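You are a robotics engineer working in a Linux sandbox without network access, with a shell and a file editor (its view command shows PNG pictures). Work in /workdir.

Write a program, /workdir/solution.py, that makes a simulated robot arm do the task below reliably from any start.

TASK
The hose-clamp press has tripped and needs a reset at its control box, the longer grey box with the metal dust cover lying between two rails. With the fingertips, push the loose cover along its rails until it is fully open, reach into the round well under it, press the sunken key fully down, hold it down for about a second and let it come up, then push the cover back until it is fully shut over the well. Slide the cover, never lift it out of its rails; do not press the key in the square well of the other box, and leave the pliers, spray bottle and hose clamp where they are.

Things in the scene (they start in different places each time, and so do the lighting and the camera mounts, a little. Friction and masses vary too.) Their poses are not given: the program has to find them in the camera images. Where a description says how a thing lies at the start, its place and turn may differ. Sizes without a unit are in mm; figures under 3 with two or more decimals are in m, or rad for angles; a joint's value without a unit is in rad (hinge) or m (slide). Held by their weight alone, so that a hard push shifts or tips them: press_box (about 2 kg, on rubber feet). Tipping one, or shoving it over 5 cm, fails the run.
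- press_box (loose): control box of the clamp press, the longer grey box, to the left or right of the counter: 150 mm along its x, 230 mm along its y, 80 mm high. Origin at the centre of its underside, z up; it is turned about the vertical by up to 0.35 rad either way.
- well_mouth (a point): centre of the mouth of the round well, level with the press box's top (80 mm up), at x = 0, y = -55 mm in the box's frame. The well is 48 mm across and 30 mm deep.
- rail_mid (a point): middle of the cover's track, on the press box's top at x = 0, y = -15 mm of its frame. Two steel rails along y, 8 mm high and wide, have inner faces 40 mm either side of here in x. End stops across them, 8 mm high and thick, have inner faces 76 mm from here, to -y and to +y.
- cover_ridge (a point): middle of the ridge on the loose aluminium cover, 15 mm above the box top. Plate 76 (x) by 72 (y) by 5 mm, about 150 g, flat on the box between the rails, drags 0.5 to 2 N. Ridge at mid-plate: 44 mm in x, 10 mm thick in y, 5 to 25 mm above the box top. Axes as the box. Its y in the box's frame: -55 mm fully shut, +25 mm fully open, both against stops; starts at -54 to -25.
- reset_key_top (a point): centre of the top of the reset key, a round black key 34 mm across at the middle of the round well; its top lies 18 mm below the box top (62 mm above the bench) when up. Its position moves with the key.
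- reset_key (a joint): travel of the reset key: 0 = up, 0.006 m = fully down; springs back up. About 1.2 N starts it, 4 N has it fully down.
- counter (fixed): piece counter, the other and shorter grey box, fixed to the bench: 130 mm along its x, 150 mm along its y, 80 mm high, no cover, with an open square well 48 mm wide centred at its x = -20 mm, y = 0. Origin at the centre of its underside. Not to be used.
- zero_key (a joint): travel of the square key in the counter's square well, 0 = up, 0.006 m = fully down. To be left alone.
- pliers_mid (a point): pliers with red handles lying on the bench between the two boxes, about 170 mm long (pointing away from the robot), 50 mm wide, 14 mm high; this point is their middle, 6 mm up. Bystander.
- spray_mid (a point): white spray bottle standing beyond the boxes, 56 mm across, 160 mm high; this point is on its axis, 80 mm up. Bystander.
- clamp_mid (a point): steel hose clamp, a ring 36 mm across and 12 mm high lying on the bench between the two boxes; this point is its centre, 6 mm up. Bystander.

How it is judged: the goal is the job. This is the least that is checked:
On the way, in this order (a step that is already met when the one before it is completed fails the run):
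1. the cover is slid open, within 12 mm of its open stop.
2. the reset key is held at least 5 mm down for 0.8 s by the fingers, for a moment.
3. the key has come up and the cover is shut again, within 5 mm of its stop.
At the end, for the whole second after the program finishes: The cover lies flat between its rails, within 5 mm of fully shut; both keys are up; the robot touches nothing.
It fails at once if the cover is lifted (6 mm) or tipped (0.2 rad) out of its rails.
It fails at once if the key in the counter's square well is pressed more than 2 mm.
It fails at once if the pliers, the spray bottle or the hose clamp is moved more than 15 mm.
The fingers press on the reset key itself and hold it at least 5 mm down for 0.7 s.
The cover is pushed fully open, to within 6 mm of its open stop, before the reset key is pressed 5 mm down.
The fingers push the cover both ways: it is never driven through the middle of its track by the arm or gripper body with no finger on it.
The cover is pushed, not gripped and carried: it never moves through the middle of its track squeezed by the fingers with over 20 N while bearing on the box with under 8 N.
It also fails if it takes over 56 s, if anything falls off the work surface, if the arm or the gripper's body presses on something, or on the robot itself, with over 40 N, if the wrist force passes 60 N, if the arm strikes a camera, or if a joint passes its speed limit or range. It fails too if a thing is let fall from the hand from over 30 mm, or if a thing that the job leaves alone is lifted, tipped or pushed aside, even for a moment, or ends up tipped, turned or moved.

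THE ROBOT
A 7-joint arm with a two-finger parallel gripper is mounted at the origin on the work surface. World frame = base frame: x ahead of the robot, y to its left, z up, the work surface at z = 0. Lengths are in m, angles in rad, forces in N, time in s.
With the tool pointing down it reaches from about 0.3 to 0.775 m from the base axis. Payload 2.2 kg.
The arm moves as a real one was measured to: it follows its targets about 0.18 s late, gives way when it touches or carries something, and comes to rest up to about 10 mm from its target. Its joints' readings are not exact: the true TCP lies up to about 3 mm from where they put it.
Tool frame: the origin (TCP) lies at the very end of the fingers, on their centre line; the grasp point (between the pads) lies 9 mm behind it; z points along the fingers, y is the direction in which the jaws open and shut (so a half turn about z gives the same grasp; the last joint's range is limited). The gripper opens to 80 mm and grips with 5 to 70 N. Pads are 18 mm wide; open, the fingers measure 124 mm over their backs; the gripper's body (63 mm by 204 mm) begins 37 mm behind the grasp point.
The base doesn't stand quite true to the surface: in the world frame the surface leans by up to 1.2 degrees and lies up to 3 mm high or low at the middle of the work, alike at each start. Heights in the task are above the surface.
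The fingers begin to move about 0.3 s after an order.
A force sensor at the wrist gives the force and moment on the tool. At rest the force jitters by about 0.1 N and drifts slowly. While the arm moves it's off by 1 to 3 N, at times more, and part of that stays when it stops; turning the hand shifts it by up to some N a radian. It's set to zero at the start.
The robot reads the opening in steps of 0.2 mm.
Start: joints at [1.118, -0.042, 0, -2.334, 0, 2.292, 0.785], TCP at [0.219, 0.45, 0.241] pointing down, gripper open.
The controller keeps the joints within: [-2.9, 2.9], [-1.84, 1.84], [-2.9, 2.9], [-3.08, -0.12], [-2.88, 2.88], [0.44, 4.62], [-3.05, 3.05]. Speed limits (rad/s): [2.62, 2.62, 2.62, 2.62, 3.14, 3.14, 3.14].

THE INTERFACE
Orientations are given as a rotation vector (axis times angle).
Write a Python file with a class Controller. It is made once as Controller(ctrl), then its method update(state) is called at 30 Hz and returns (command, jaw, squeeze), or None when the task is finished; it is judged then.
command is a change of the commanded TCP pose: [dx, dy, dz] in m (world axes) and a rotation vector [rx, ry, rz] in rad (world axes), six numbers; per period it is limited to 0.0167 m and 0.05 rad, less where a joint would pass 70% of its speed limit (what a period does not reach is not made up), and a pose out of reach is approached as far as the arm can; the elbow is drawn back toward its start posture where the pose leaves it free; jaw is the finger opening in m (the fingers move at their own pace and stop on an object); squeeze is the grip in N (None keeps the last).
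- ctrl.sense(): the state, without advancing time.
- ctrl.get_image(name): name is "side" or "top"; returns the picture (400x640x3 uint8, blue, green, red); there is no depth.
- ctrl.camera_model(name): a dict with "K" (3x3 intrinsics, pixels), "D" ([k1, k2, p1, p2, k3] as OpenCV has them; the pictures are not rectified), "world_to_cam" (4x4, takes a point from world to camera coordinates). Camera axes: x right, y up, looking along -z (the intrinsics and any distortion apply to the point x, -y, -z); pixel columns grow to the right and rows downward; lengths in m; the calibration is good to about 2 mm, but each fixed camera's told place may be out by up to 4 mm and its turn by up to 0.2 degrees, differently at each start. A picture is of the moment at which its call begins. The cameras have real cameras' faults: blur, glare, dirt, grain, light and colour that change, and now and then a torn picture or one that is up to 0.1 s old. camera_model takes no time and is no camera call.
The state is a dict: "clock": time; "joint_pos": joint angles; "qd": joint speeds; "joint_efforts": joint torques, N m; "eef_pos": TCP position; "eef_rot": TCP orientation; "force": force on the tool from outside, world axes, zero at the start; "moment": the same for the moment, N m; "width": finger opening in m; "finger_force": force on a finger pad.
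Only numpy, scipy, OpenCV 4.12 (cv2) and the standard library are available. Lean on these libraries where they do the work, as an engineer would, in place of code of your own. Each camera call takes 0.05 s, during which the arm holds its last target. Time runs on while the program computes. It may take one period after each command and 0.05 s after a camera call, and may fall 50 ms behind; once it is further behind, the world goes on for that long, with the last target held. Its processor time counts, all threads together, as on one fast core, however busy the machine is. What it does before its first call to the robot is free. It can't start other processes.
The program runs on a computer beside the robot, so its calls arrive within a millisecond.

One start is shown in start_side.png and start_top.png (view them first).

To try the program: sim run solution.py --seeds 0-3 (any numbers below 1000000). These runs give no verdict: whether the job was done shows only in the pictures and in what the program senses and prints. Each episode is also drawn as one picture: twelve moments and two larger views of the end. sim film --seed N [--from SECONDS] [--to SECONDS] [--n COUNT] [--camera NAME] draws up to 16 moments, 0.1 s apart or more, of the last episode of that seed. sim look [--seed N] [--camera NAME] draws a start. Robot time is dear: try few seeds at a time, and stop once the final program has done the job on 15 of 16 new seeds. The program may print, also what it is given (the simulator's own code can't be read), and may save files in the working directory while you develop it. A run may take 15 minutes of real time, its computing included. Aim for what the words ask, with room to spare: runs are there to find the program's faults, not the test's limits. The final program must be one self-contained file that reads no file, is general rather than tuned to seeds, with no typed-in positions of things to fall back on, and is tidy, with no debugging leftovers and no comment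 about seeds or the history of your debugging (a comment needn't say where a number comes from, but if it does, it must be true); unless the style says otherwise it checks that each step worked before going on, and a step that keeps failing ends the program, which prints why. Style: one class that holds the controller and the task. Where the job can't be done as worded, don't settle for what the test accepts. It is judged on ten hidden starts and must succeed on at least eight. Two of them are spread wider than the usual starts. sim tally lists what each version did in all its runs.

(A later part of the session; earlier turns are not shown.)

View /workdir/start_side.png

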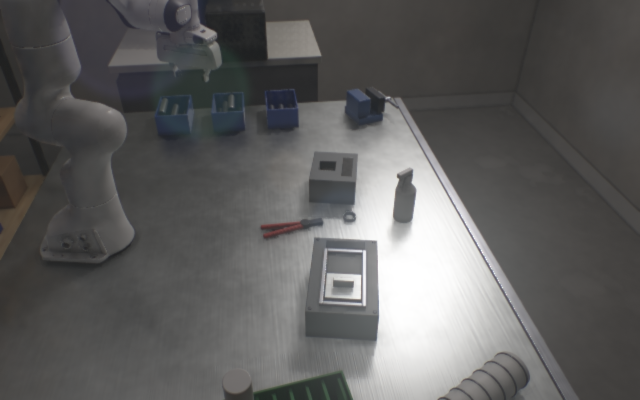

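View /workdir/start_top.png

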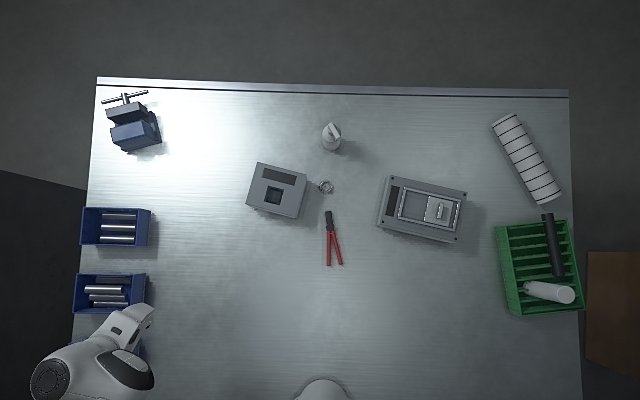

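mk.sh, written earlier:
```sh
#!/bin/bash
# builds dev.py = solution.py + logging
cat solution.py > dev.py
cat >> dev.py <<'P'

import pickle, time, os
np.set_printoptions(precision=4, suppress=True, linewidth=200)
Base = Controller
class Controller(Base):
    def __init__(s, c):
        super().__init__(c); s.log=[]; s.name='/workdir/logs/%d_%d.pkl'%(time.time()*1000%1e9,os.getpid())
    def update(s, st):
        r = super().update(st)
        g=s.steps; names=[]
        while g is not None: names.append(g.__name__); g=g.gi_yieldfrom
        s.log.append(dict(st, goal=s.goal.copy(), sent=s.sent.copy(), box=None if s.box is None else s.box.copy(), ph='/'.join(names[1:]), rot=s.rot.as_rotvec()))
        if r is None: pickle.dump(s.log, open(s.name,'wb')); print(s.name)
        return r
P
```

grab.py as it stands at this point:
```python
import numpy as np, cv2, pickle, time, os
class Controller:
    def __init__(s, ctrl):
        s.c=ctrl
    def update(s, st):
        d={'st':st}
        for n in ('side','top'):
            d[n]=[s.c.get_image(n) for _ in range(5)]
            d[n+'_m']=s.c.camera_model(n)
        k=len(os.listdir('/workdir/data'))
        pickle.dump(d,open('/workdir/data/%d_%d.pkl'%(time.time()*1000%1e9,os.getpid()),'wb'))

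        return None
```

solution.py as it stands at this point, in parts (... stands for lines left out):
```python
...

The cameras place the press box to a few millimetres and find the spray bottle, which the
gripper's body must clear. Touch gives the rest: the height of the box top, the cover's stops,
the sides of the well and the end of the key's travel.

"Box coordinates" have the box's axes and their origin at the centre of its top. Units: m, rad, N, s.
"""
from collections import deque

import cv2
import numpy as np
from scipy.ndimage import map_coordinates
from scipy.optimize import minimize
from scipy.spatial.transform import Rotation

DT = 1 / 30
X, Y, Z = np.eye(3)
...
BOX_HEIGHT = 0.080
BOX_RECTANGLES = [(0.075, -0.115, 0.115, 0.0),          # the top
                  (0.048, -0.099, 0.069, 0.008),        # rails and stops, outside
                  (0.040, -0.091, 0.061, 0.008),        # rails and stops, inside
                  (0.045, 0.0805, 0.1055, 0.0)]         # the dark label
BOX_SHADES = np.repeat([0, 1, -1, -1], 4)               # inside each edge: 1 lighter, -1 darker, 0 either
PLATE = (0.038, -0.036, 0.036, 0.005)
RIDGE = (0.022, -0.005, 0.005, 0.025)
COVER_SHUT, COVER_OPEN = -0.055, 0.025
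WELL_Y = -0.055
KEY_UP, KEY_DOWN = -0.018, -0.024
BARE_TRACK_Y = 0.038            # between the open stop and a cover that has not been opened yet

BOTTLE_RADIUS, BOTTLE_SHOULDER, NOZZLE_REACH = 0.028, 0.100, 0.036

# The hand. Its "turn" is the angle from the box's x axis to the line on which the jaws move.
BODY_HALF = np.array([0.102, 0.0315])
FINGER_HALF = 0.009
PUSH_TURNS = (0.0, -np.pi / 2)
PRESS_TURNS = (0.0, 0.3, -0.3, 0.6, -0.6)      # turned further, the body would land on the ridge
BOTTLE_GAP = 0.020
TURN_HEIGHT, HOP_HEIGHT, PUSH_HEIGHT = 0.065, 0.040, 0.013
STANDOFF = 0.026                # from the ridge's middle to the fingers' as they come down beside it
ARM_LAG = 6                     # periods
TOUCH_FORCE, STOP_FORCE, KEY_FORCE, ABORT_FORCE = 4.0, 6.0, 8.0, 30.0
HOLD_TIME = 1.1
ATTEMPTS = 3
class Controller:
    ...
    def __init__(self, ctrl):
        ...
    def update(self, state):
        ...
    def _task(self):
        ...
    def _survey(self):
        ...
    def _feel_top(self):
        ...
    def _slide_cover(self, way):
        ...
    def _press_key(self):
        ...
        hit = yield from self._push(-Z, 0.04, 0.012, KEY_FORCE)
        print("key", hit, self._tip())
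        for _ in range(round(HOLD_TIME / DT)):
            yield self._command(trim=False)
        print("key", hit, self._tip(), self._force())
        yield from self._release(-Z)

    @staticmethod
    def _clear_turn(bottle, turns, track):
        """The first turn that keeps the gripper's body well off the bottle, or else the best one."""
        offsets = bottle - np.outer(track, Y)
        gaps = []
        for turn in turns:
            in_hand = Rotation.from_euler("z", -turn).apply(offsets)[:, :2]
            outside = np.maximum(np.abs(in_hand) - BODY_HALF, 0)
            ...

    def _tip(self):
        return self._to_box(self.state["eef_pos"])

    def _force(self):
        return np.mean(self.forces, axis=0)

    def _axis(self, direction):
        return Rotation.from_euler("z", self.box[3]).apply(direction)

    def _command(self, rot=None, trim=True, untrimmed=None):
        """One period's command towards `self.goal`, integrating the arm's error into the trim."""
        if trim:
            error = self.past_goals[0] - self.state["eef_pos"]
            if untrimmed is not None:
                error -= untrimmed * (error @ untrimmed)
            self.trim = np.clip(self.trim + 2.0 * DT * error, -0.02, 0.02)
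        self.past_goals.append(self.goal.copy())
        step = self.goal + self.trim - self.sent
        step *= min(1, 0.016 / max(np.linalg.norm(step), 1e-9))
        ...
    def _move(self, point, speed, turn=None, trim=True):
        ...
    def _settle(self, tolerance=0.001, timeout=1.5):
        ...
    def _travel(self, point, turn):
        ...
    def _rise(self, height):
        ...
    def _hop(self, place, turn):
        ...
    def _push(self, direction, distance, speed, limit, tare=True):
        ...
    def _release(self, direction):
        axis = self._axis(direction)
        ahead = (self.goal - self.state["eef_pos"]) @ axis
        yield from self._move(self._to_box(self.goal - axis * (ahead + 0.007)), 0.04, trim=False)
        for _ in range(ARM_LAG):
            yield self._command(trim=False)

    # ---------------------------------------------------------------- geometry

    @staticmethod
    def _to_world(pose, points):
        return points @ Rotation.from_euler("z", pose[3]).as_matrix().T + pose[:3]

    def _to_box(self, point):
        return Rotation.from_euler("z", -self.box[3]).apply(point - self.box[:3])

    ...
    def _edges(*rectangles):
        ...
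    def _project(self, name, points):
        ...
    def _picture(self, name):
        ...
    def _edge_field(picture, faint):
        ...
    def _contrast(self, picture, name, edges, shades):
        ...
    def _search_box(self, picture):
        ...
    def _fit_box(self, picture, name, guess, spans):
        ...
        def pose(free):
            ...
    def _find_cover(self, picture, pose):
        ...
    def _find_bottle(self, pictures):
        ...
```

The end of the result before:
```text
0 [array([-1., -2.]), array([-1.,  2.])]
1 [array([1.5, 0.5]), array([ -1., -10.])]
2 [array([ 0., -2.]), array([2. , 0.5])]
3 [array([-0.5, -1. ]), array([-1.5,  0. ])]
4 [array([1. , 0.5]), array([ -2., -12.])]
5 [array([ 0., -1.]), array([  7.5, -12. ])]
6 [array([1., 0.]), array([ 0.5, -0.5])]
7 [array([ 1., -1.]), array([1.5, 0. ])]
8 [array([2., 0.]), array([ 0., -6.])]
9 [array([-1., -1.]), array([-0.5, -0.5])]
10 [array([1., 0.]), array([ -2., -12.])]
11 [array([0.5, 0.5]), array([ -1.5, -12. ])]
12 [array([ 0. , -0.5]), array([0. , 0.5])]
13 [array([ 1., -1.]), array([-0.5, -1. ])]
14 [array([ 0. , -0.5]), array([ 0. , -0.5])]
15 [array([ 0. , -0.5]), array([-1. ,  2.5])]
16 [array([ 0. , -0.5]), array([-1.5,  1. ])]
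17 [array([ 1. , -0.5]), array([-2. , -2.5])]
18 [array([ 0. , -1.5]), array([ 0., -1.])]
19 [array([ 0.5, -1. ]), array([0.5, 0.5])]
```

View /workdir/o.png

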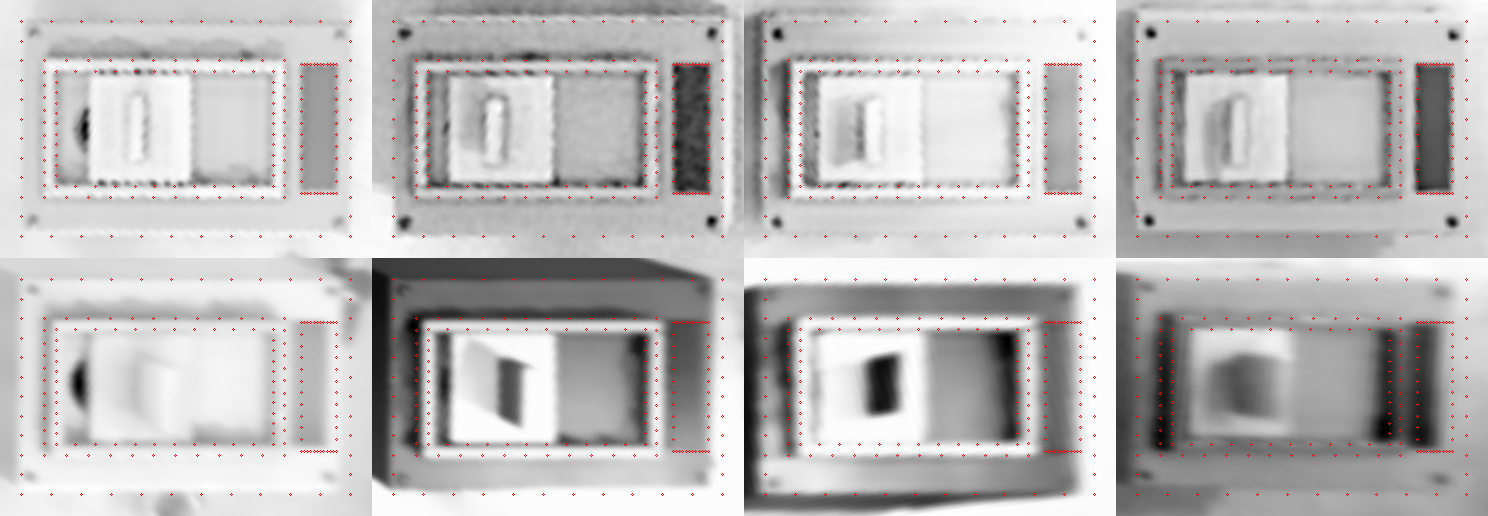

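```bash
cd /workdir; ./mk.sh; sim run dev.py --seeds 0; cat > lg.py <<'E'
import pickle,glob,sys,numpy as np,cv2
from scipy.spatial.transform import Rotation as R
f=sorted(glob.glob('logs/*.pkl'))[int(sys.argv[1]) if len(sys.argv)>1 else -1]
L=pickle.load(open(f,'rb'));b=L[-1]['box'];Ri=R.from_euler('z',-b[3])
t=np.array([l['clock'] for l in L]);g=lambda k:np.array([l[k] for l in L])
P,G,S=[Ri.apply(g(k)-b[:3])*1e3 for k in('eef_pos','goal','sent')];F=Ri.apply(g('force'))
RE=(R.from_rotvec(g('eef_rot'))*R.from_rotvec(g('rot')).inv()).as_rotvec()*1e3
W=1800;im=np.full((1200,W,3),255,np.uint8);t0=float(sys.argv[2]) if len(sys.argv)>2 else 4;t1=float(sys.argv[3]) if len(sys.argv)>3 else t[-1]
u=(t-t0)/(t1-t0)*W
def pl(y0,h,lo,hi,st,curves):
    for v in np.arange(lo,hi+1e-6,st):
        y=int(y0+h-(v-lo)/(hi-lo)*h);cv2.line(im,(0,y),(W,y),(220,220,220));cv2.putText(im,'%g'%v,(0,y),0,.35,(0,0,0))
    for c,col in curves: cv2.polylines(im,[np.c_[u,y0+h-(np.clip(c,lo,hi)-lo)/(hi-lo)*h].astype(np.int32)],0,col,1,cv2.LINE_AA)
C=[(0,0,220),(0,150,0),(220,0,0)]
for s in range(int(t0),int(t1)+1): x=int((s-t0)/(t1-t0)*W);cv2.line(im,(x,0),(x,1200),(230,230,230));cv2.putText(im,str(s),(x,10),0,.35,(0,0,0))
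pl(15,480,-90,70,10,[(G[:,i],(170,170,170)) for i in range(3)]+[(P[:,i],C[i]) for i in range(3)])
pl(510,220,-20,20,5,[(S[:,i]-P[:,i],C[i]) for i in range(3)])
pl(745,300,-15,15,3,[(F[:,i],C[i]) for i in range(3)])
pl(1060,130,-30,30,10,[(RE[:,i],C[i]) for i in range(3)])
cv2.imwrite('o.png',im)
E
python3 lg.py
```

View /workdir/o.png

```text
seed 0: ran (50.93 s, 0.67 s of it while the program computed)
  peaks (forces smoothed over 0.04 s; joint_speed as a share of its limit): {'wrist_N': 10.11, 'joint_speed': 0.3}
  printed:
    box [ 0.6245  0.248   0.08   -0.3431] [ 0.6267  0.248   0.08   -0.342 ] [ 0.6222  0.242   0.08   -0.3442] -0.029999999999999978 [ 0.2366 -0.2001 -0.08  ] 0.0 0.0
    top True [-0.0021  0.036  -0.0026]
    stop True [-0.      0.0124  0.0134] 0.0014457858240065936
    wall True [ 0.0085  0.0014 -0.0103]
    wall True [-0.0075  0.0001 -0.01  ]
    wall True [ 0.0003  0.0101 -0.0101]
    wall True [-0.0001 -0.0116 -0.0099]
    key True [-0.0006 -0.0555 -0.0232]
    key True [-0.0006 -0.0555 -0.0232] [-4.3293 -2.3631  9.0804]
    stop True [ 0.     -0.0425  0.0152] -0.0015003876326626017
    /workdir/logs/215547236_15876.pkl
seed 0 drawn, picture: /workdir/pics/film_21_0.png
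1 run
```

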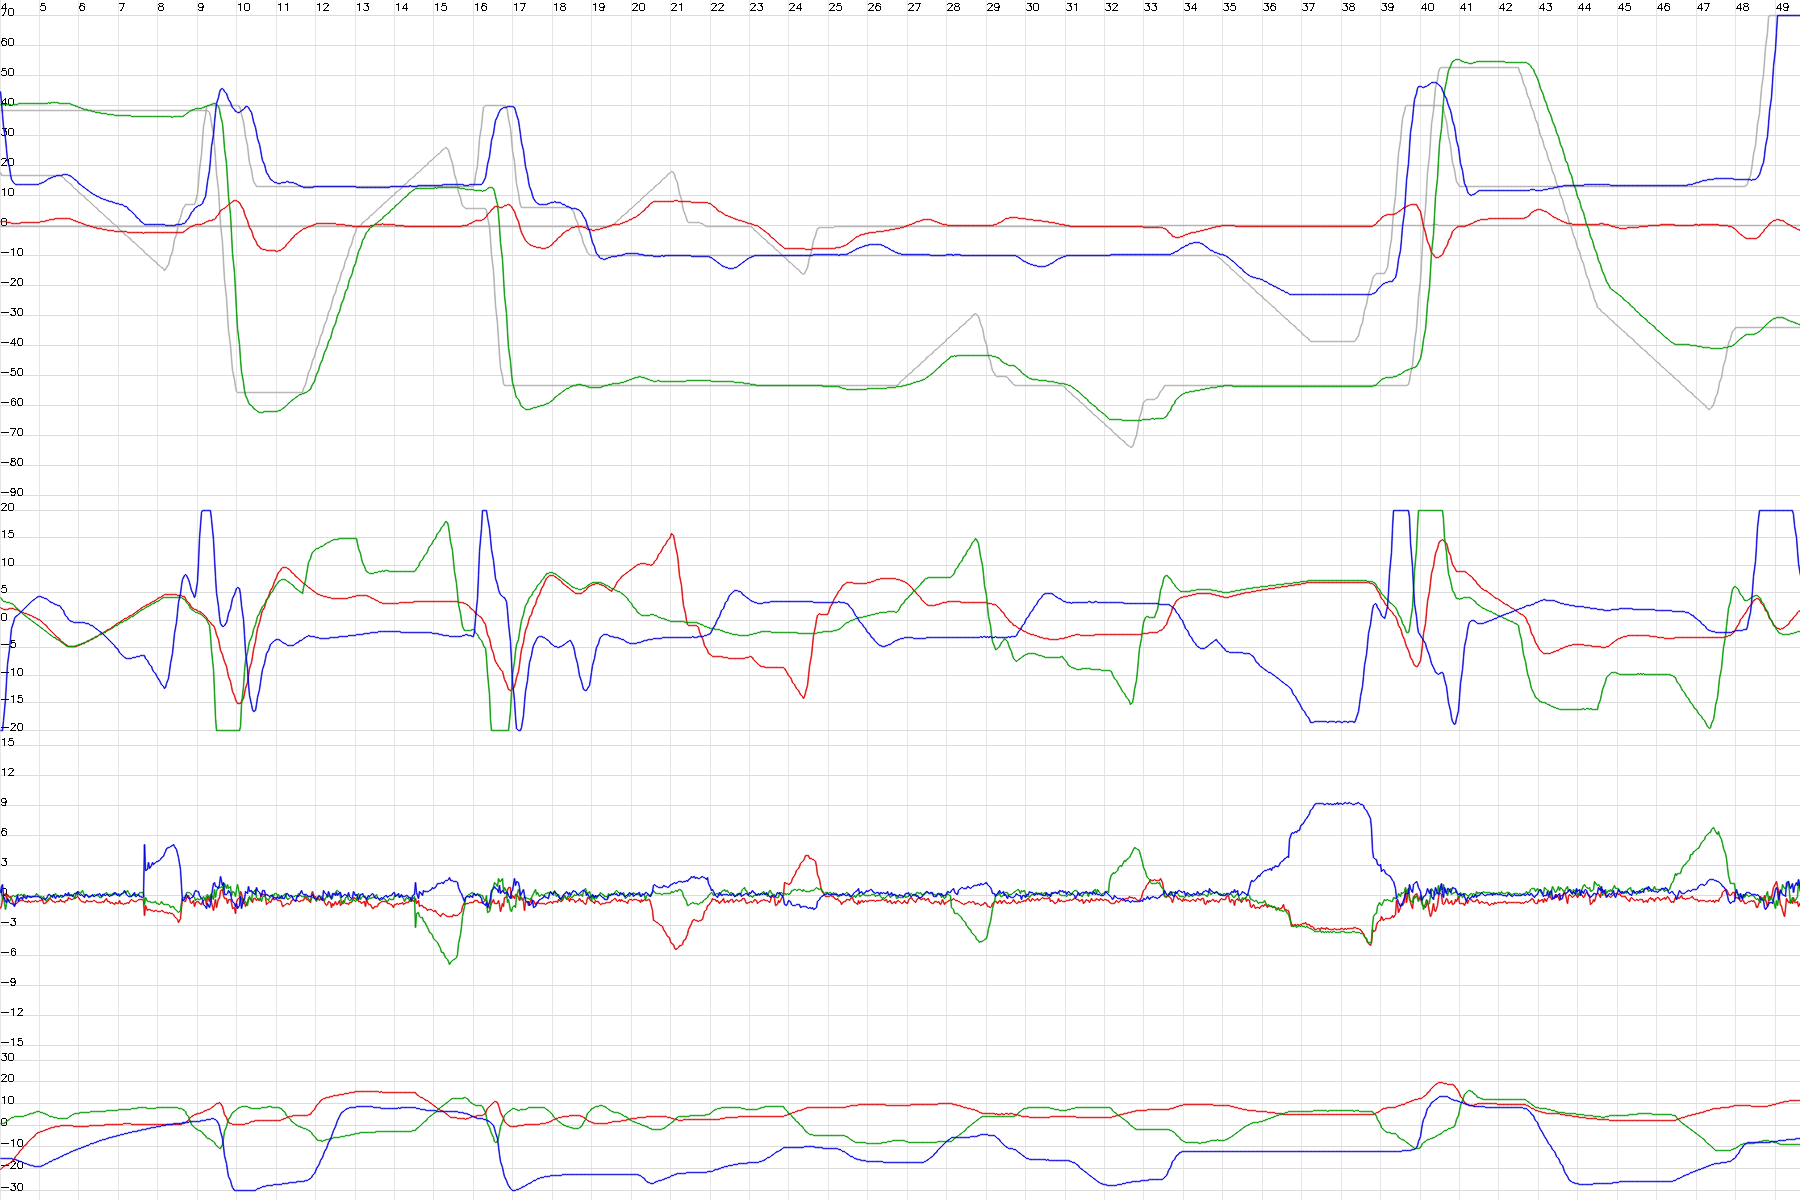

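View /workdir/pics/film_21_0.png

```bash
cd /workdir; sim film --seed 0 --from 36 --to 38 --n 2; cat > idn.py <<'E'
import pickle,glob,numpy as np
np.set_printoptions(precision=2,suppress=True,linewidth=200)
L=pickle.load(open(sorted(glob.glob('logs/*.pkl'))[-1],'rb'));g=lambda k:np.array([l[k] for l in L])
t=g('clock');P=g('eef_pos')*1e3;S=g('sent')*1e3
for i in np.where((t>15.9)&(t<17.9))[0]: print(round(t[i],2),S[i]-S[np.argmax(t>15.9)],P[i]-P[np.argmax(t>15.9)],L[i]['qd'])
E
python3 idn.py
```

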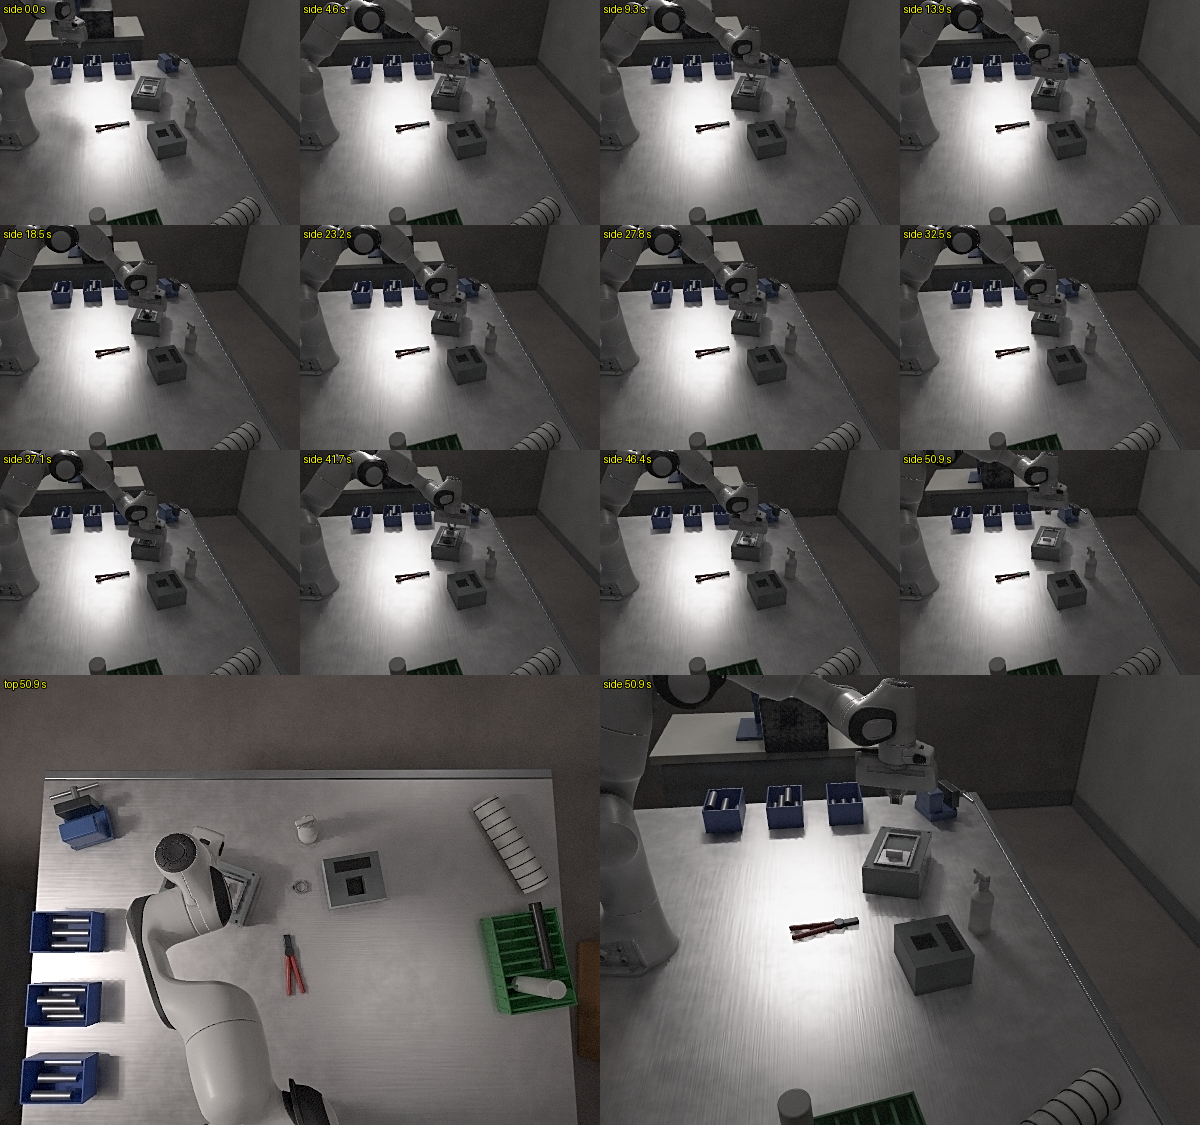

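```text
picture: /workdir/pics/part_0_0.png
15.93 [0. 0. 0.] [0. 0. 0.] [-0.01  0.   -0.   -0.    0.    0.02 -0.  ]
15.97 [0. 0. 0.] [ 0.2  -0.15  0.05] [-0.01  0.    0.   -0.    0.    0.01 -0.  ]
16.0 [0. 0. 0.] [ 0.34 -0.31  0.06] [-0.01 -0.    0.    0.    0.    0.01 -0.  ]
16.03 [-0.25 -0.34  0.89] [ 0.45 -0.46  0.07] [-0.01 -0.    0.   -0.   -0.    0.01 -0.  ]
16.07 [-0.5  -0.68  3.34] [ 0.56 -0.58  0.09] [-0.01 -0.   -0.   -0.   -0.    0.    0.  ]
16.1 [-0.76 -1.01  6.89] [ 0.62 -0.65  0.12] [-0.  0. -0. -0.  0.  0. -0.]
16.13 [-1.02 -1.33 11.11] [ 0.66 -0.72  0.12] [-0.  0.  0.  0.  0.  0. -0.]
16.17 [-1.28 -1.65 15.55] [ 0.7  -0.79  0.13] [-0. -0.  0.  0.  0.  0.  0.]
16.2 [-1.55 -1.97 19.77] [ 0.74 -0.82  0.18] [-0. -0.  0. -0. -0. -0.  0.]
16.23 [-1.82 -2.29 23.37] [ 0.84 -0.88  0.42] [-0.   -0.02 -0.   -0.   -0.   -0.   -0.  ]
16.27 [-2.11 -2.6  25.97] [ 1.1  -0.86  1.12] [-0.01 -0.04  0.   -0.   -0.   -0.    0.  ]
16.3 [-2.43 -2.92 27.18] [ 1.55 -0.79  2.39] [-0.01 -0.07 -0.   -0.   -0.    0.   -0.  ]
16.33 [-3.04 -3.96 27.61] [ 2.22 -0.66  4.28] [-0.01 -0.1   0.    0.   -0.   -0.   -0.  ]
16.37 [-4.17 -6.29 28.18] [ 2.94 -0.56  6.69] [-0.01 -0.12 -0.    0.    0.   -0.05 -0.  ]
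16.4 [-5.71 -9.7  28.87] [ 3.47 -0.61  9.29] [-0.01 -0.13  0.   -0.   -0.   -0.08  0.  ]
16.43 [ -7.61 -13.99  29.62] [ 3.91 -0.79 11.93] [-0.02 -0.13  0.   -0.    0.   -0.08  0.  ]
16.47 [ -9.78 -18.95  30.35] [ 4.43 -1.05 14.64] [-0.02 -0.14  0.   -0.02  0.   -0.05 -0.  ]
16.5 [-12.16 -24.38  30.97] [ 4.79 -1.51 17.18] [-0.03 -0.15 -0.   -0.07 -0.   -0.03 -0.  ]
16.53 [-14.66 -30.08  31.45] [ 4.87 -2.47 19.42] [-0.04 -0.17 -0.01 -0.13  0.    0.   -0.  ]
16.57 [-17.23 -35.91  31.8 ] [ 4.51 -4.09 21.27] [-0.06 -0.19 -0.01 -0.19 -0.    0.   -0.  ]
16.6 [-19.77 -41.68  32.06] [ 3.64 -6.49 22.65] [-0.08 -0.21 -0.02 -0.26 -0.    0.   -0.  ]
16.63 [-22.22 -47.21  32.25] [ 2.39 -9.74 23.71] [-0.1  -0.23 -0.03 -0.31 -0.    0.   -0.01]
16.67 [-24.49 -52.29  32.39] [  0.75 -13.77  24.44] [-0.12 -0.25 -0.03 -0.36 -0.    0.01 -0.04]
16.7 [-26.52 -56.7   32.49] [ -1.02 -18.48  24.99] [-0.14 -0.27 -0.04 -0.41 -0.    0.05 -0.09]
16.73 [-28.24 -60.24  32.57] [ -2.87 -23.72  25.32] [-0.16 -0.28 -0.04 -0.45 -0.    0.1  -0.12]
16.77 [-29.58 -62.68  32.64] [ -4.69 -29.35  25.58] [-0.18 -0.29 -0.04 -0.47 -0.    0.13 -0.15]
16.8 [-30.48 -63.82  32.69] [ -6.52 -35.21  25.75] [-0.19 -0.29 -0.03 -0.48 -0.    0.15 -0.17]
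16.83 [-31.12 -64.2   32.16] [ -8.35 -41.05  25.87] [-0.19 -0.28 -0.03 -0.47 -0.    0.16 -0.17]
16.87 [-31.74 -64.51  30.61] [-10.2  -46.64  25.96] [-0.18 -0.27 -0.02 -0.45  0.    0.16 -0.17]
16.9 [-32.34 -64.76  28.21] [-12.03 -51.72  26.03] [-0.17 -0.25 -0.01 -0.42 -0.    0.15 -0.15]
16.93 [-32.9  -64.92  25.16] [-13.81 -56.1   26.13] [-0.14 -0.22 -0.01 -0.37  0.    0.14 -0.12]
16.97 [-33.39 -64.97  21.64] [-15.48 -59.62  26.2 ] [-0.11 -0.19 -0.   -0.33  0.    0.13 -0.1 ]
17.0 [-33.79 -64.9   17.85] [-17.12 -62.28  26.06] [-0.08 -0.15 -0.   -0.29 -0.    0.14 -0.07]
17.03 [-34.08 -64.7   13.96] [-18.67 -64.15  25.62] [-0.04 -0.11  0.   -0.25  0.    0.15 -0.04]
17.07 [-34.27 -64.42  10.11] [-20.18 -65.27  24.74] [-0.01 -0.07  0.   -0.23  0.    0.16 -0.02]
17.1 [-34.37 -64.11   6.47] [-21.61 -65.86  23.36] [ 0.   -0.02  0.01 -0.2  -0.    0.18 -0.01]
17.13 [-34.38 -63.78   3.22] [-22.98 -66.13  21.45] [-0.    0.01  0.01 -0.19 -0.    0.2   0.  ]
17.17 [-34.29 -63.43   0.54] [-24.47 -66.42  19.19] [-0.    0.01  0.01 -0.2   0.    0.21  0.  ]
17.2 [-34.09 -63.06  -1.41] [-25.97 -66.69  16.77] [ 0.    0.03  0.01 -0.18  0.    0.22 -0.  ]
17.23 [-33.81 -62.68  -2.42] [-27.34 -66.9   14.19] [ 0.    0.06  0.01 -0.16 -0.    0.21 -0.  ]
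17.27 [-33.45 -62.29  -2.93] [-28.55 -67.03  11.45] [ 0.    0.08  0.01 -0.13  0.    0.21  0.  ]
17.3 [-33.02 -61.89  -3.5 ] [-29.5  -67.11   8.69] [ 0.    0.1   0.01 -0.09  0.    0.19  0.  ]
17.33 [-32.54 -61.5   -4.09] [-30.27 -67.07   5.97] [ 0.    0.11  0.01 -0.06  0.    0.17  0.  ]
17.37 [-32.03 -61.11  -4.67] [-30.8  -66.98   3.43] [ 0.    0.12  0.01 -0.03 -0.    0.14 -0.  ]
17.4 [-31.49 -60.73  -5.2 ] [-31.13 -66.8    1.17] [ 0.01  0.11  0.01  0.    0.    0.11 -0.  ]
17.43 [-30.94 -60.37  -5.65] [-31.32 -66.6   -0.76] [ 0.01  0.1   0.01  0.   -0.    0.09 -0.  ]
17.47 [-30.38 -60.02  -5.99] [-31.48 -66.4   -2.39] [ 0.01  0.08  0.01 -0.    0.    0.08 -0.  ]
17.5 [-29.81 -59.69  -6.24] [-31.63 -66.2   -3.73] [ 0.01  0.06  0.01  0.    0.    0.06 -0.  ]
17.53 [-29.23 -59.36  -6.42] [-31.75 -66.    -4.76] [ 0.    0.05  0.01  0.   -0.    0.05 -0.  ]
17.57 [-28.65 -59.05  -6.54] [-31.85 -65.82  -5.53] [0.   0.04 0.   0.   0.   0.04 0.  ]
17.6 [-28.06 -58.75  -6.64] [-31.92 -65.63  -6.07] [ 0.01  0.02  0.   -0.    0.    0.03 -0.  ]
17.63 [-27.47 -58.47  -6.7 ] [-31.98 -65.45  -6.43] [ 0.    0.01  0.    0.    0.    0.02 -0.  ]
17.67 [-26.87 -58.19  -6.76] [-32.03 -65.28  -6.63] [ 0.    0.01  0.   -0.   -0.    0.01  0.  ]
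17.7 [-26.27 -57.93  -6.81] [-32.05 -65.14  -6.7 ] [ 0.  0.  0.  0. -0.  0.  0.]
17.73 [-25.68 -57.67  -6.86] [-32.07 -65.    -6.68] [ 0. -0.  0.  0.  0.  0.  0.]
17.77 [-25.08 -57.42  -6.91] [-32.08 -64.88  -6.67] [ 0.  0.  0.  0. -0.  0. -0.]
17.8 [-24.48 -57.18  -6.96] [-32.09 -64.8   -6.67] [ 0.  0.  0.  0.  0. -0.  0.]
17.83 [-23.88 -56.95  -7.02] [-32.   -64.67  -6.56] [ 0.    0.    0.    0.01 -0.   -0.    0.  ]
17.87 [-23.3  -56.72  -7.09] [-31.86 -64.53  -6.46] [-0.    0.01  0.    0.02  0.    0.    0.  ]
```

```bash
cd /workdir; python3 -c "
import cv2,numpy as np,pickle,glob
a=cv2.imread('pics/film_21_0.png')[760:820,850:940]
d=pickle.load(open(sorted(glob.glob('data/*.pkl'))[0],'rb'));b=np.median(d['side'],0).astype(np.uint8)[40:100,125:215]
cv2.imwrite('o.png',cv2.resize(np.hstack([cv2.convertScaleAbs(a,alpha=1.8),b]),None,fx=9,fy=9,interpolation=cv2.INTER_CUBIC))"
```

View /workdir/o.png

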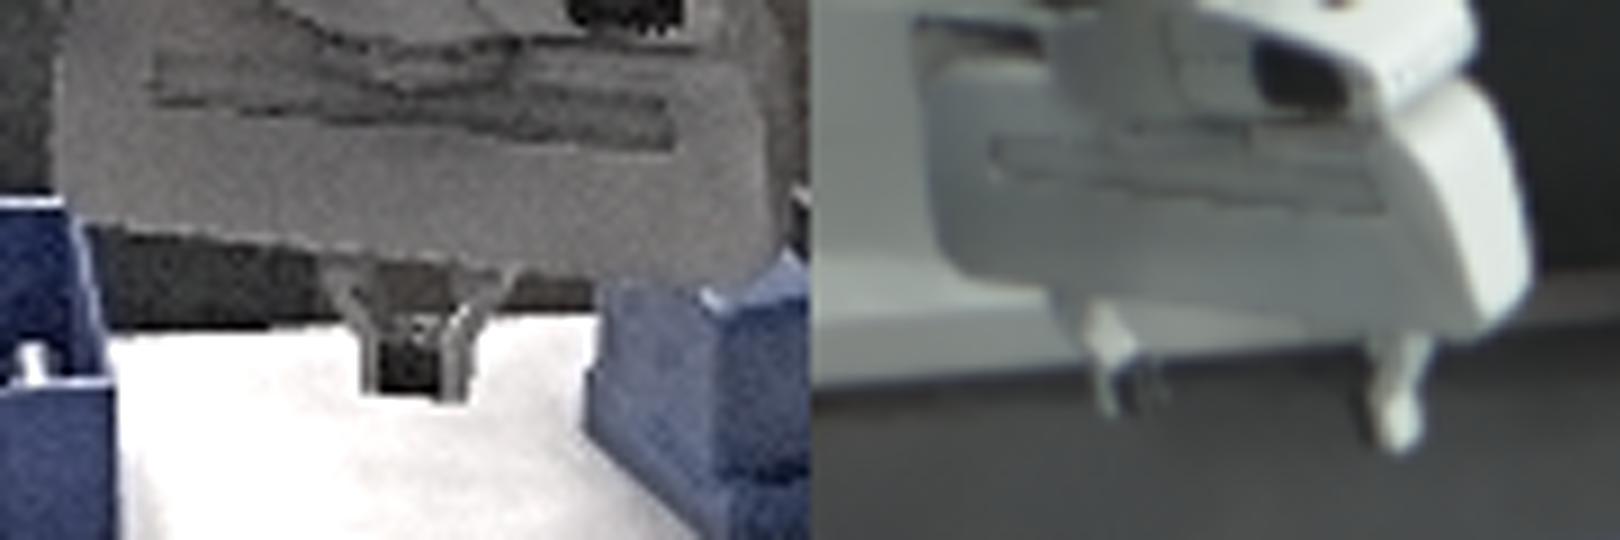

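```bash
cd /workdir; python3 - <<'E'
s=open('solution.py').read()
a=s.index('BARE_TRACK_Y =');b=s.index('    # ---------------------------------------------------------------- geometry')
new='''BARE_TRACK_Y = 0.036            # between the open stop and a cover that has not been opened yet

BOTTLE_RADIUS, BOTTLE_SHOULDER, NOZZLE_REACH = 0.028, 0.100, 0.036
BOTTLE_GAP = 0.015              # wanted between the bottle and the gripper's body

# The hand, always shut. Its "turn" is the angle from the box's x axis to the line of the jaws.
SQUEEZE = 20.0
BODY_HALF = np.array([0.102, 0.0315])
FINGER_REACH = {0.0: 0.009, -np.pi / 2: 0.014}      # turns for pushing: from the TCP to the pushing face
PRESS_TURNS = (0.0, 0.3, -0.3, 0.6, -0.6)           # turned further, the body would land on the ridge

# Fingertip heights over the box top.
TURN_HEIGHT = 0.065             # the body is above the bottle
HOP_HEIGHT = 0.045              # the fingers are above the ridge
PUSH_HEIGHT = 0.015             # above the stops, beside the ridge
WELL_HEIGHT = -0.009            # in the well, above the key
RIDGE_GAP = 0.013               # left to the ridge while the fingers come down beside it

ARM_LAG = 7                     # periods
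GAIN, TRIM_RATE, TRIM_LIMIT, MAX_STEP = 0.6, 3.0, 0.020, 0.0135
FEEL_SPEED, SLIDE_SPEED, STALL_SPEED = 0.015, 0.045, 0.004
TOUCH_FORCE, STOP_FORCE, KEY_FORCE, BUMP_FORCE = 3.0, 4.5, 7.0, 12.0
HOLD_TIME = 0.9
ATTEMPTS = 3
TIME_LIMIT = 54.0


class Controller:
    """The task is a generator that yields one command a period; a step that fails raises RuntimeError."""

    def __init__(self, ctrl):
        self.ctrl = ctrl
        self.cameras = {name: ctrl.camera_model(name) for name in ("top", "side")}
        state = ctrl.sense()
        self.home = np.array(state["eef_pos"])
        self.positions = deque([self.home], maxlen=5)
        self.forces = deque([np.array(state["force"])], maxlen=4)
        self.rest_force = self._force()         # the sensor's reading with nothing touched
        self.goal = self.home.copy()            # where the TCP is meant to be
        self.past_goals = deque([self.home], maxlen=ARM_LAG)
        self.trim = np.zeros(3)                 # added to the goal against the joints' friction
        self.target = self.home.copy()          # the commanded position, the sum of all commands
        self.rot = Rotation.from_rotvec(state["eef_rot"])
        self.box = None                         # x, y, z, yaw of the box coordinates in the world
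        self.box_seen = None                    # the same according to the top camera alone
        self.push_turn = self.press_turn = 0.0
        self.entry_offsets = cycle((0.0, 0.007, -0.007))    # in x, for successive tries at the well
        self.steps = self._task()

    def update(self, state):
        self.positions.append(np.array(state["eef_pos"]))
        self.forces.append(np.array(state["force"]))
        try:
            self._check(state["clock"] < TIME_LIMIT, "out of time")
            command = next(self.steps, None)
        except RuntimeError as fault:
            print(f"Stopped: {fault}.")
            return None
        return None if command is None else (command, 0.0, SQUEEZE)

    # ---------------------------------------------------------------- the task

    def _task(self):
        for name, step in (("finding the press box", self._survey),
                           ("feeling for the box top", self._feel_top),
                           ("opening the cover", self._open_cover),
                           ("pressing the reset key", self._press_key),
                           ("shutting the cover", self._shut_cover)):
            yield from self._attempt(name, step)
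        print("The press is reset and its cover is shut.")

    def _attempt(self, name, step):
        for _ in range(ATTEMPTS):
            try:
                yield from step()
                return
            except RuntimeError as fault:
                print(f"Trouble {name}: {fault}.")
                if self.box is not None:
                    yield from self._rise(TURN_HEIGHT, guarded=False)
        raise RuntimeError(f"{name} failed {ATTEMPTS} times")

    @staticmethod
    def _check(condition, fault):
        if not condition:
            raise RuntimeError(fault)

    def _survey(self):
        """Find the box, and choose turns of the hand that keep it clear of the bottle."""
        yield self._command()
        pictures = {name: self._picture(name) for name in self.cameras}
        rough, score = self._search_box(pictures["top"])
        self._check(score > 0.42, f"nothing in the top picture matches it (best score {score:.2f})")
        self.box_seen = self._fit_box(pictures["top"], "top", rough, (0.012, 0.012))
        side = self._fit_box(pictures["side"], "side", self.box_seen, (0.016, 0.030))
        self.box = self.box_seen.copy()
        if abs(side[0] - self.box[0]) < 0.015:      # the side view's y depends on the unknown height
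            self.box[0] = (self.box[0] + side[0]) / 2

        bottle = self._to_box(self._find_bottle(pictures))
        standoff = RIDGE[2] + max(FINGER_REACH.values()) + RIDGE_GAP
        track = np.linspace(COVER_SHUT - standoff, COVER_OPEN + standoff, 15)
        self.push_turn = self._clear_turn(bottle, list(FINGER_REACH), track)
        self.press_turn = self._clear_turn(bottle, PRESS_TURNS, [WELL_Y])

    def _feel_top(self):
        yield from self._move([0, BARE_TRACK_Y, TURN_HEIGHT], 0.22, self.push_turn)
        yield from self._move([0, BARE_TRACK_Y, 0.018], 0.10)
        yield from self._settle(0.003)
        self._check((yield from self._push(-Z, 0.045, FEEL_SPEED, TOUCH_FORCE)), "it is not there")
        self._shift_box(self._tip()[2] * Z)
        yield from self._unload(-Z)

    def _open_cover(self):
        overrun = yield from self._slide_cover(COVER_SHUT, COVER_OPEN)
        self._check(abs(overrun) < 0.011, f"it stopped {1000 * overrun:+.0f} mm from where its stop was seen")
        self._shift_box(overrun * Y)

    def _shut_cover(self):
        overrun = yield from self._slide_cover(COVER_OPEN, COVER_SHUT)
        self._check(overrun > -0.004, f"it stuck {-1000 * overrun:.0f} mm short of its stop")
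        yield from self._rise(TURN_HEIGHT)
        yield from self._move(self._to_box(self.home), 0.25)
        yield from self._wait(0.3)
        picture = self._picture("top")
        gap = self._find_cover(picture, self._fit_box(picture, "top", self.box_seen, (0.012, 0.012))) - COVER_SHUT
        self._check(gap < 0.004, f"the camera sees it {1000 * gap:.0f} mm open")

    def _slide_cover(self, origin, stop):
        """Push the ridge until the cover stalls; return how far that was beyond the expected stop."""
        way = np.sign(stop - origin)
        behind = way * (RIDGE[2] + FINGER_REACH[self.push_turn])
        start, end = origin - behind - way * RIDGE_GAP, stop - behind
        yield from self._hop(0, start, self.push_turn)
        yield from self._move([0, start, PUSH_HEIGHT], 0.06)
        yield from self._settle(0.003)
        stalled = yield from self._push(way * Y, abs(end - start) - 0.004, SLIDE_SPEED, STOP_FORCE)
        if not stalled:
            stalled = yield from self._push(way * Y, 0.045, FEEL_SPEED, STOP_FORCE)
        overrun = way * (self._tip()[1] - end)
        yield from self._unload(way * Y)
        yield from self._move([0, self._tip()[1] - way * 0.010, PUSH_HEIGHT], 0.05)
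        yield from self._settle(0.004)
        self._check(stalled, "no stop was felt")
        return overrun

    def _press_key(self):
        yield from self._enter_well()
        stalled = yield from self._push(-Z, 0.045, FEEL_SPEED, KEY_FORCE)
        bottom = self._tip()[2]
        self._check(stalled and abs(bottom - KEY_DOWN) < 0.0035,
                    f"the fingers stopped {-1000 * bottom:.1f} mm down, which is not the end of its travel")
        for _ in range(round(HOLD_TIME / DT)):
            yield self._command(soft_axis=Z, trim=False)
            self._check(self._tip()[2] < bottom + 0.0008 and self._resistance(-Z) > 0.7 * KEY_FORCE,
                        "it did not stay down")

        # A key that comes up keeps pushing on the fingers as they rise.
        spring = []
        for _ in range(round(2.0 / DT)):
            lift = self._tip()[2] - bottom
            if lift > KEY_UP - KEY_DOWN:
                break
            if lift > 0.001:
                spring.append(self._resistance(-Z))
            self.goal = self.goal + 0.035 * DT * Z
            yield self._command(soft_axis=Z, trim=False)
        self._check(spring and np.mean(spring) > 0.5, "it did not come up with the fingers")

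    def _enter_well(self):
        """Dip the fingers into the well and centre them in x between its two sides."""
        x = next(self.entry_offsets)
        yield from self._hop(x, WELL_Y, self.press_turn)
        yield from self._move([x, WELL_Y, 0.012], 0.07)
        yield from self._settle(0.002)
        blocked = yield from self._push(-Z, self._to_box(self.goal)[2] - WELL_HEIGHT, 0.025, TOUCH_FORCE)
        if not blocked:
            yield from self._settle(0.003, timeout=0.6)
        self._check(self._tip()[2] < WELL_HEIGHT / 3, "the fingers met the rim of the well")
        sides = []
        for direction in (X, -X):
            self._check((yield from self._push(direction, 0.045, 0.020, TOUCH_FORCE)), "the well has no side")
            sides.append(self._tip()[0])
            yield from self._unload(direction)
        self._shift_box(np.mean(sides) * X)
        self.entry_offsets = cycle((0.0,))
        yield from self._move([0, WELL_Y, WELL_HEIGHT], 0.03)
        yield from self._settle(0.0015)

    @staticmethod
    def _clear_turn(bottle, turns, track):
        """The first turn that keeps the gripper's body well off the bottle, or else the best one."""
        offsets = bottle - np.outer(track, Y)
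        gaps = []
        for turn in turns:
            in_hand = Rotation.from_euler("z", -turn).apply(offsets)[:, :2]
            outside = np.maximum(np.abs(in_hand) - BODY_HALF, 0)
            gaps.append(min(np.linalg.norm(outside, axis=1).min() - NOZZLE_REACH, BOTTLE_GAP))
        return turns[int(np.argmax(gaps))]

    # ---------------------------------------------------------------- motion, given in box coordinates

    def _tip(self):
        return self._to_box(self.positions[-1])

    def _force(self):
        return np.mean(self.forces, axis=0)

    def _resistance(self, direction):
        return (self.rest_force - self._force()) @ self._axis(direction)

    def _command(self, rot=None, soft_axis=None, trim=True):
        """One period's command: follow `self.goal` with PI feedback, except along the world `soft_axis`."""
        error = self.past_goals[0] - self.positions[-1]
        if soft_axis is not None:
            error -= soft_axis * (error @ soft_axis)
        if trim:
            self.trim = np.clip(self.trim + TRIM_RATE * DT * error, -TRIM_LIMIT, TRIM_LIMIT)
        self.past_goals.append(self.goal)
        step = self.goal + self.trim + GAIN * error - self.target
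        step *= MAX_STEP / max(np.linalg.norm(step), MAX_STEP)
        self.target += step
        swing = np.zeros(3)
        if rot is not None:
            swing, self.rot = (rot * self.rot.inv()).as_rotvec(), rot
        return np.concatenate([step, swing])

    def _move(self, point, speed, turn=None, guarded=True):
        """Move smoothly on a straight line at a mean `speed`, failing if the hand meets anything."""
        start, end, rot = self.goal, self._to_world(self.box, np.array(point)), self.rot
        swing = np.zeros(3)
        if turn is not None:
            wanted = Rotation.from_euler("xz", [np.pi, self.box[3] + turn + np.pi / 2])
            swing = (wanted * rot.inv()).as_rotvec()
        duration = max(np.linalg.norm(end - start) / speed, np.linalg.norm(swing) / 0.8, 0.3)
        for t in np.linspace(0, 1, round(duration / DT) + 1)[1:]:
            share = t * t * (3 - 2 * t)
            self.goal = start + share * (end - start)
            self.trim *= 0.9                    # the friction it was learnt for changes with the motion
            yield self._command(Rotation.from_rotvec(share * swing) * rot, trim=False)
            if guarded:
                self._guard()

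    def _guard(self):
        force = np.linalg.norm(self._force() - self.rest_force)
        self._check(force < BUMP_FORCE, f"the hand met something with {force:.0f} N")

    def _wait(self, duration):
        for _ in range(round(duration / DT)):
            yield self._command(trim=False)
            self._guard()

    def _settle(self, tolerance, timeout=1.5):
        """Wait for the arm to reach its goal; if it does, it is free, so take the force's rest value."""
        yield from self._wait(ARM_LAG * DT)
        for _ in range(round(timeout / DT)):
            if max(np.linalg.norm(self.goal - position) for position in self.positions) < tolerance:
                self.rest_force = self._force()
                return
            yield self._command()
            self._guard()

    def _rise(self, height, guarded=True):
        """Go straight up, and wait until the arm has followed."""
        x, y, z = self._to_box(self.goal)
        if self._tip()[2] < height - 0.010 or z < height:
            yield from self._move([x, y, height], 0.10, guarded=guarded)
            for _ in range(round(1.0 / DT)):
                if self._tip()[2] > height - 0.010:
                    return
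                yield self._command()
            raise RuntimeError("the hand does not rise")

    def _hop(self, x, y, turn):
        height = HOP_HEIGHT if self.push_turn == self.press_turn else TURN_HEIGHT
        yield from self._rise(height)
        yield from self._move([x, y, height], 0.12 + 0.25 * abs(self._tip()[1] - y), turn)

    def _push(self, direction, distance, speed, force):
        """Advance the goal, the arm acting as a spring; True once it has stalled against `force`."""
        axis = self._axis(direction)
        for _ in range(round(distance / speed / DT)):
            resistance = self._resistance(direction)
            advance = (self.positions[-1] - self.positions[0]) @ axis / (DT * (len(self.positions) - 1))
            if resistance > force and advance < STALL_SPEED:
                return True
            self._guard()
            self.goal = self.goal + axis * speed * DT
            yield self._command(soft_axis=axis, trim=resistance < TOUCH_FORCE)
        return False

    def _unload(self, direction):
        """After a push, draw the goal back to where the TCP is."""
        axis = self._axis(direction)
        lead, trim = (self.goal - self.positions[-1]) @ axis, self.trim @ axis
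        for _ in range(5):
            self.goal = self.goal - axis * lead / 5
            self.trim -= axis * trim / 5
            yield self._command(soft_axis=axis, trim=False)
        self.past_goals.extend([self.goal] * ARM_LAG)

'''
s=s[:a]+new+s[b:]
s=s.replace("from collections import deque\n","from collections import deque\nfrom itertools import cycle\n")
s=s.replace('''    @staticmethod
    def _edges''','''    def _axis(self, direction):
        return Rotation.from_euler("z", self.box[3]).apply(direction)

    def _shift_box(self, offset):
        self.box[:3] += self._axis(offset)

    @staticmethod
    def _edges''')
s=s.replace('''        self._check(spring and''','''        yield from self._unload(-Z)
        self._check(spring and''') if False else s
open('solution.py','w').write(s)
m=open('mk.sh').read().replace("s.sent.copy()","s.target.copy()").replace("    def update(s, st):","""    def _shift_box(s, o): print('shift', o*1e3); super()._shift_box(o)
    def _push(s, d, *a):
        r = yield from super()._push(d, *a)
        if r: print('  stall t=%.1f'%s.log[-1]['clock'], d, s._tip()*1e3, np.round(s._resistance(d),1))
        return r
    def _find_cover(s, p, pose):
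        r=super()._find_cover(p,pose); print('cover seen %.1f'%(r*1e3), 'box moved', (pose-s.box_seen)*1e3); return r
    def _clear_turn(s, b, *a):
        r=Base._clear_turn(b,*a); print('box',s.box,'bottle',b[:2],'turn',r); return r
    def update(s, st):""")
open('mk.sh','w').write(m)
E
./mk.sh; sim run dev.py --seeds 1; python3 lg.py
```

View /workdir/o.png

```text
seed 1: ran (35.97 s, 0.58 s of it while the program computed)
  peaks (forces smoothed over 0.04 s; joint_speed as a share of its limit): {'wrist_N': 11.67, 'joint_speed': 0.39}
  printed:
    box [ 0.4763 -0.092   0.08    0.3215] bottle [ 0.3077 -0.053 ] turn 0.0
    box [ 0.4763 -0.092   0.08    0.3215] bottle [ 0.3077 -0.053 ] turn 0.0
      stall t=6.4 [-0. -0. -1.] [-1.0811 36.2959  1.4785] 8.9
    shift [0.     0.     1.4785]
      stall t=12.2 [0. 1. 0.] [-0.3431  4.5518 15.9978] 4.6
    shift [-0.     -6.4482 -0.    ]
      stall t=17.8 [1. 0. 0.] [  8.2747 -55.6847  -8.7484] 3.2
      stall t=19.5 [-1. -0. -0.] [ -8.6352 -55.4742  -9.0386] 3.3
    shift [-0.1803 -0.     -0.    ]
      stall t=22.6 [-0. -0. -1.] [ -0.2252 -54.2782 -22.5275] 7.0
      stall t=30.0 [-0. -1. -0.] [ -0.1837 -42.1097  14.9154] 4.7
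    cover seen -53.5 box moved [ 0.17   -0.442   0.     -1.2987]
    The press is reset and its cover is shut.
    /workdir/logs/215762524_17020.pkl
seed 1 drawn, picture: /workdir/pics/film_22_1.png
1 run
```

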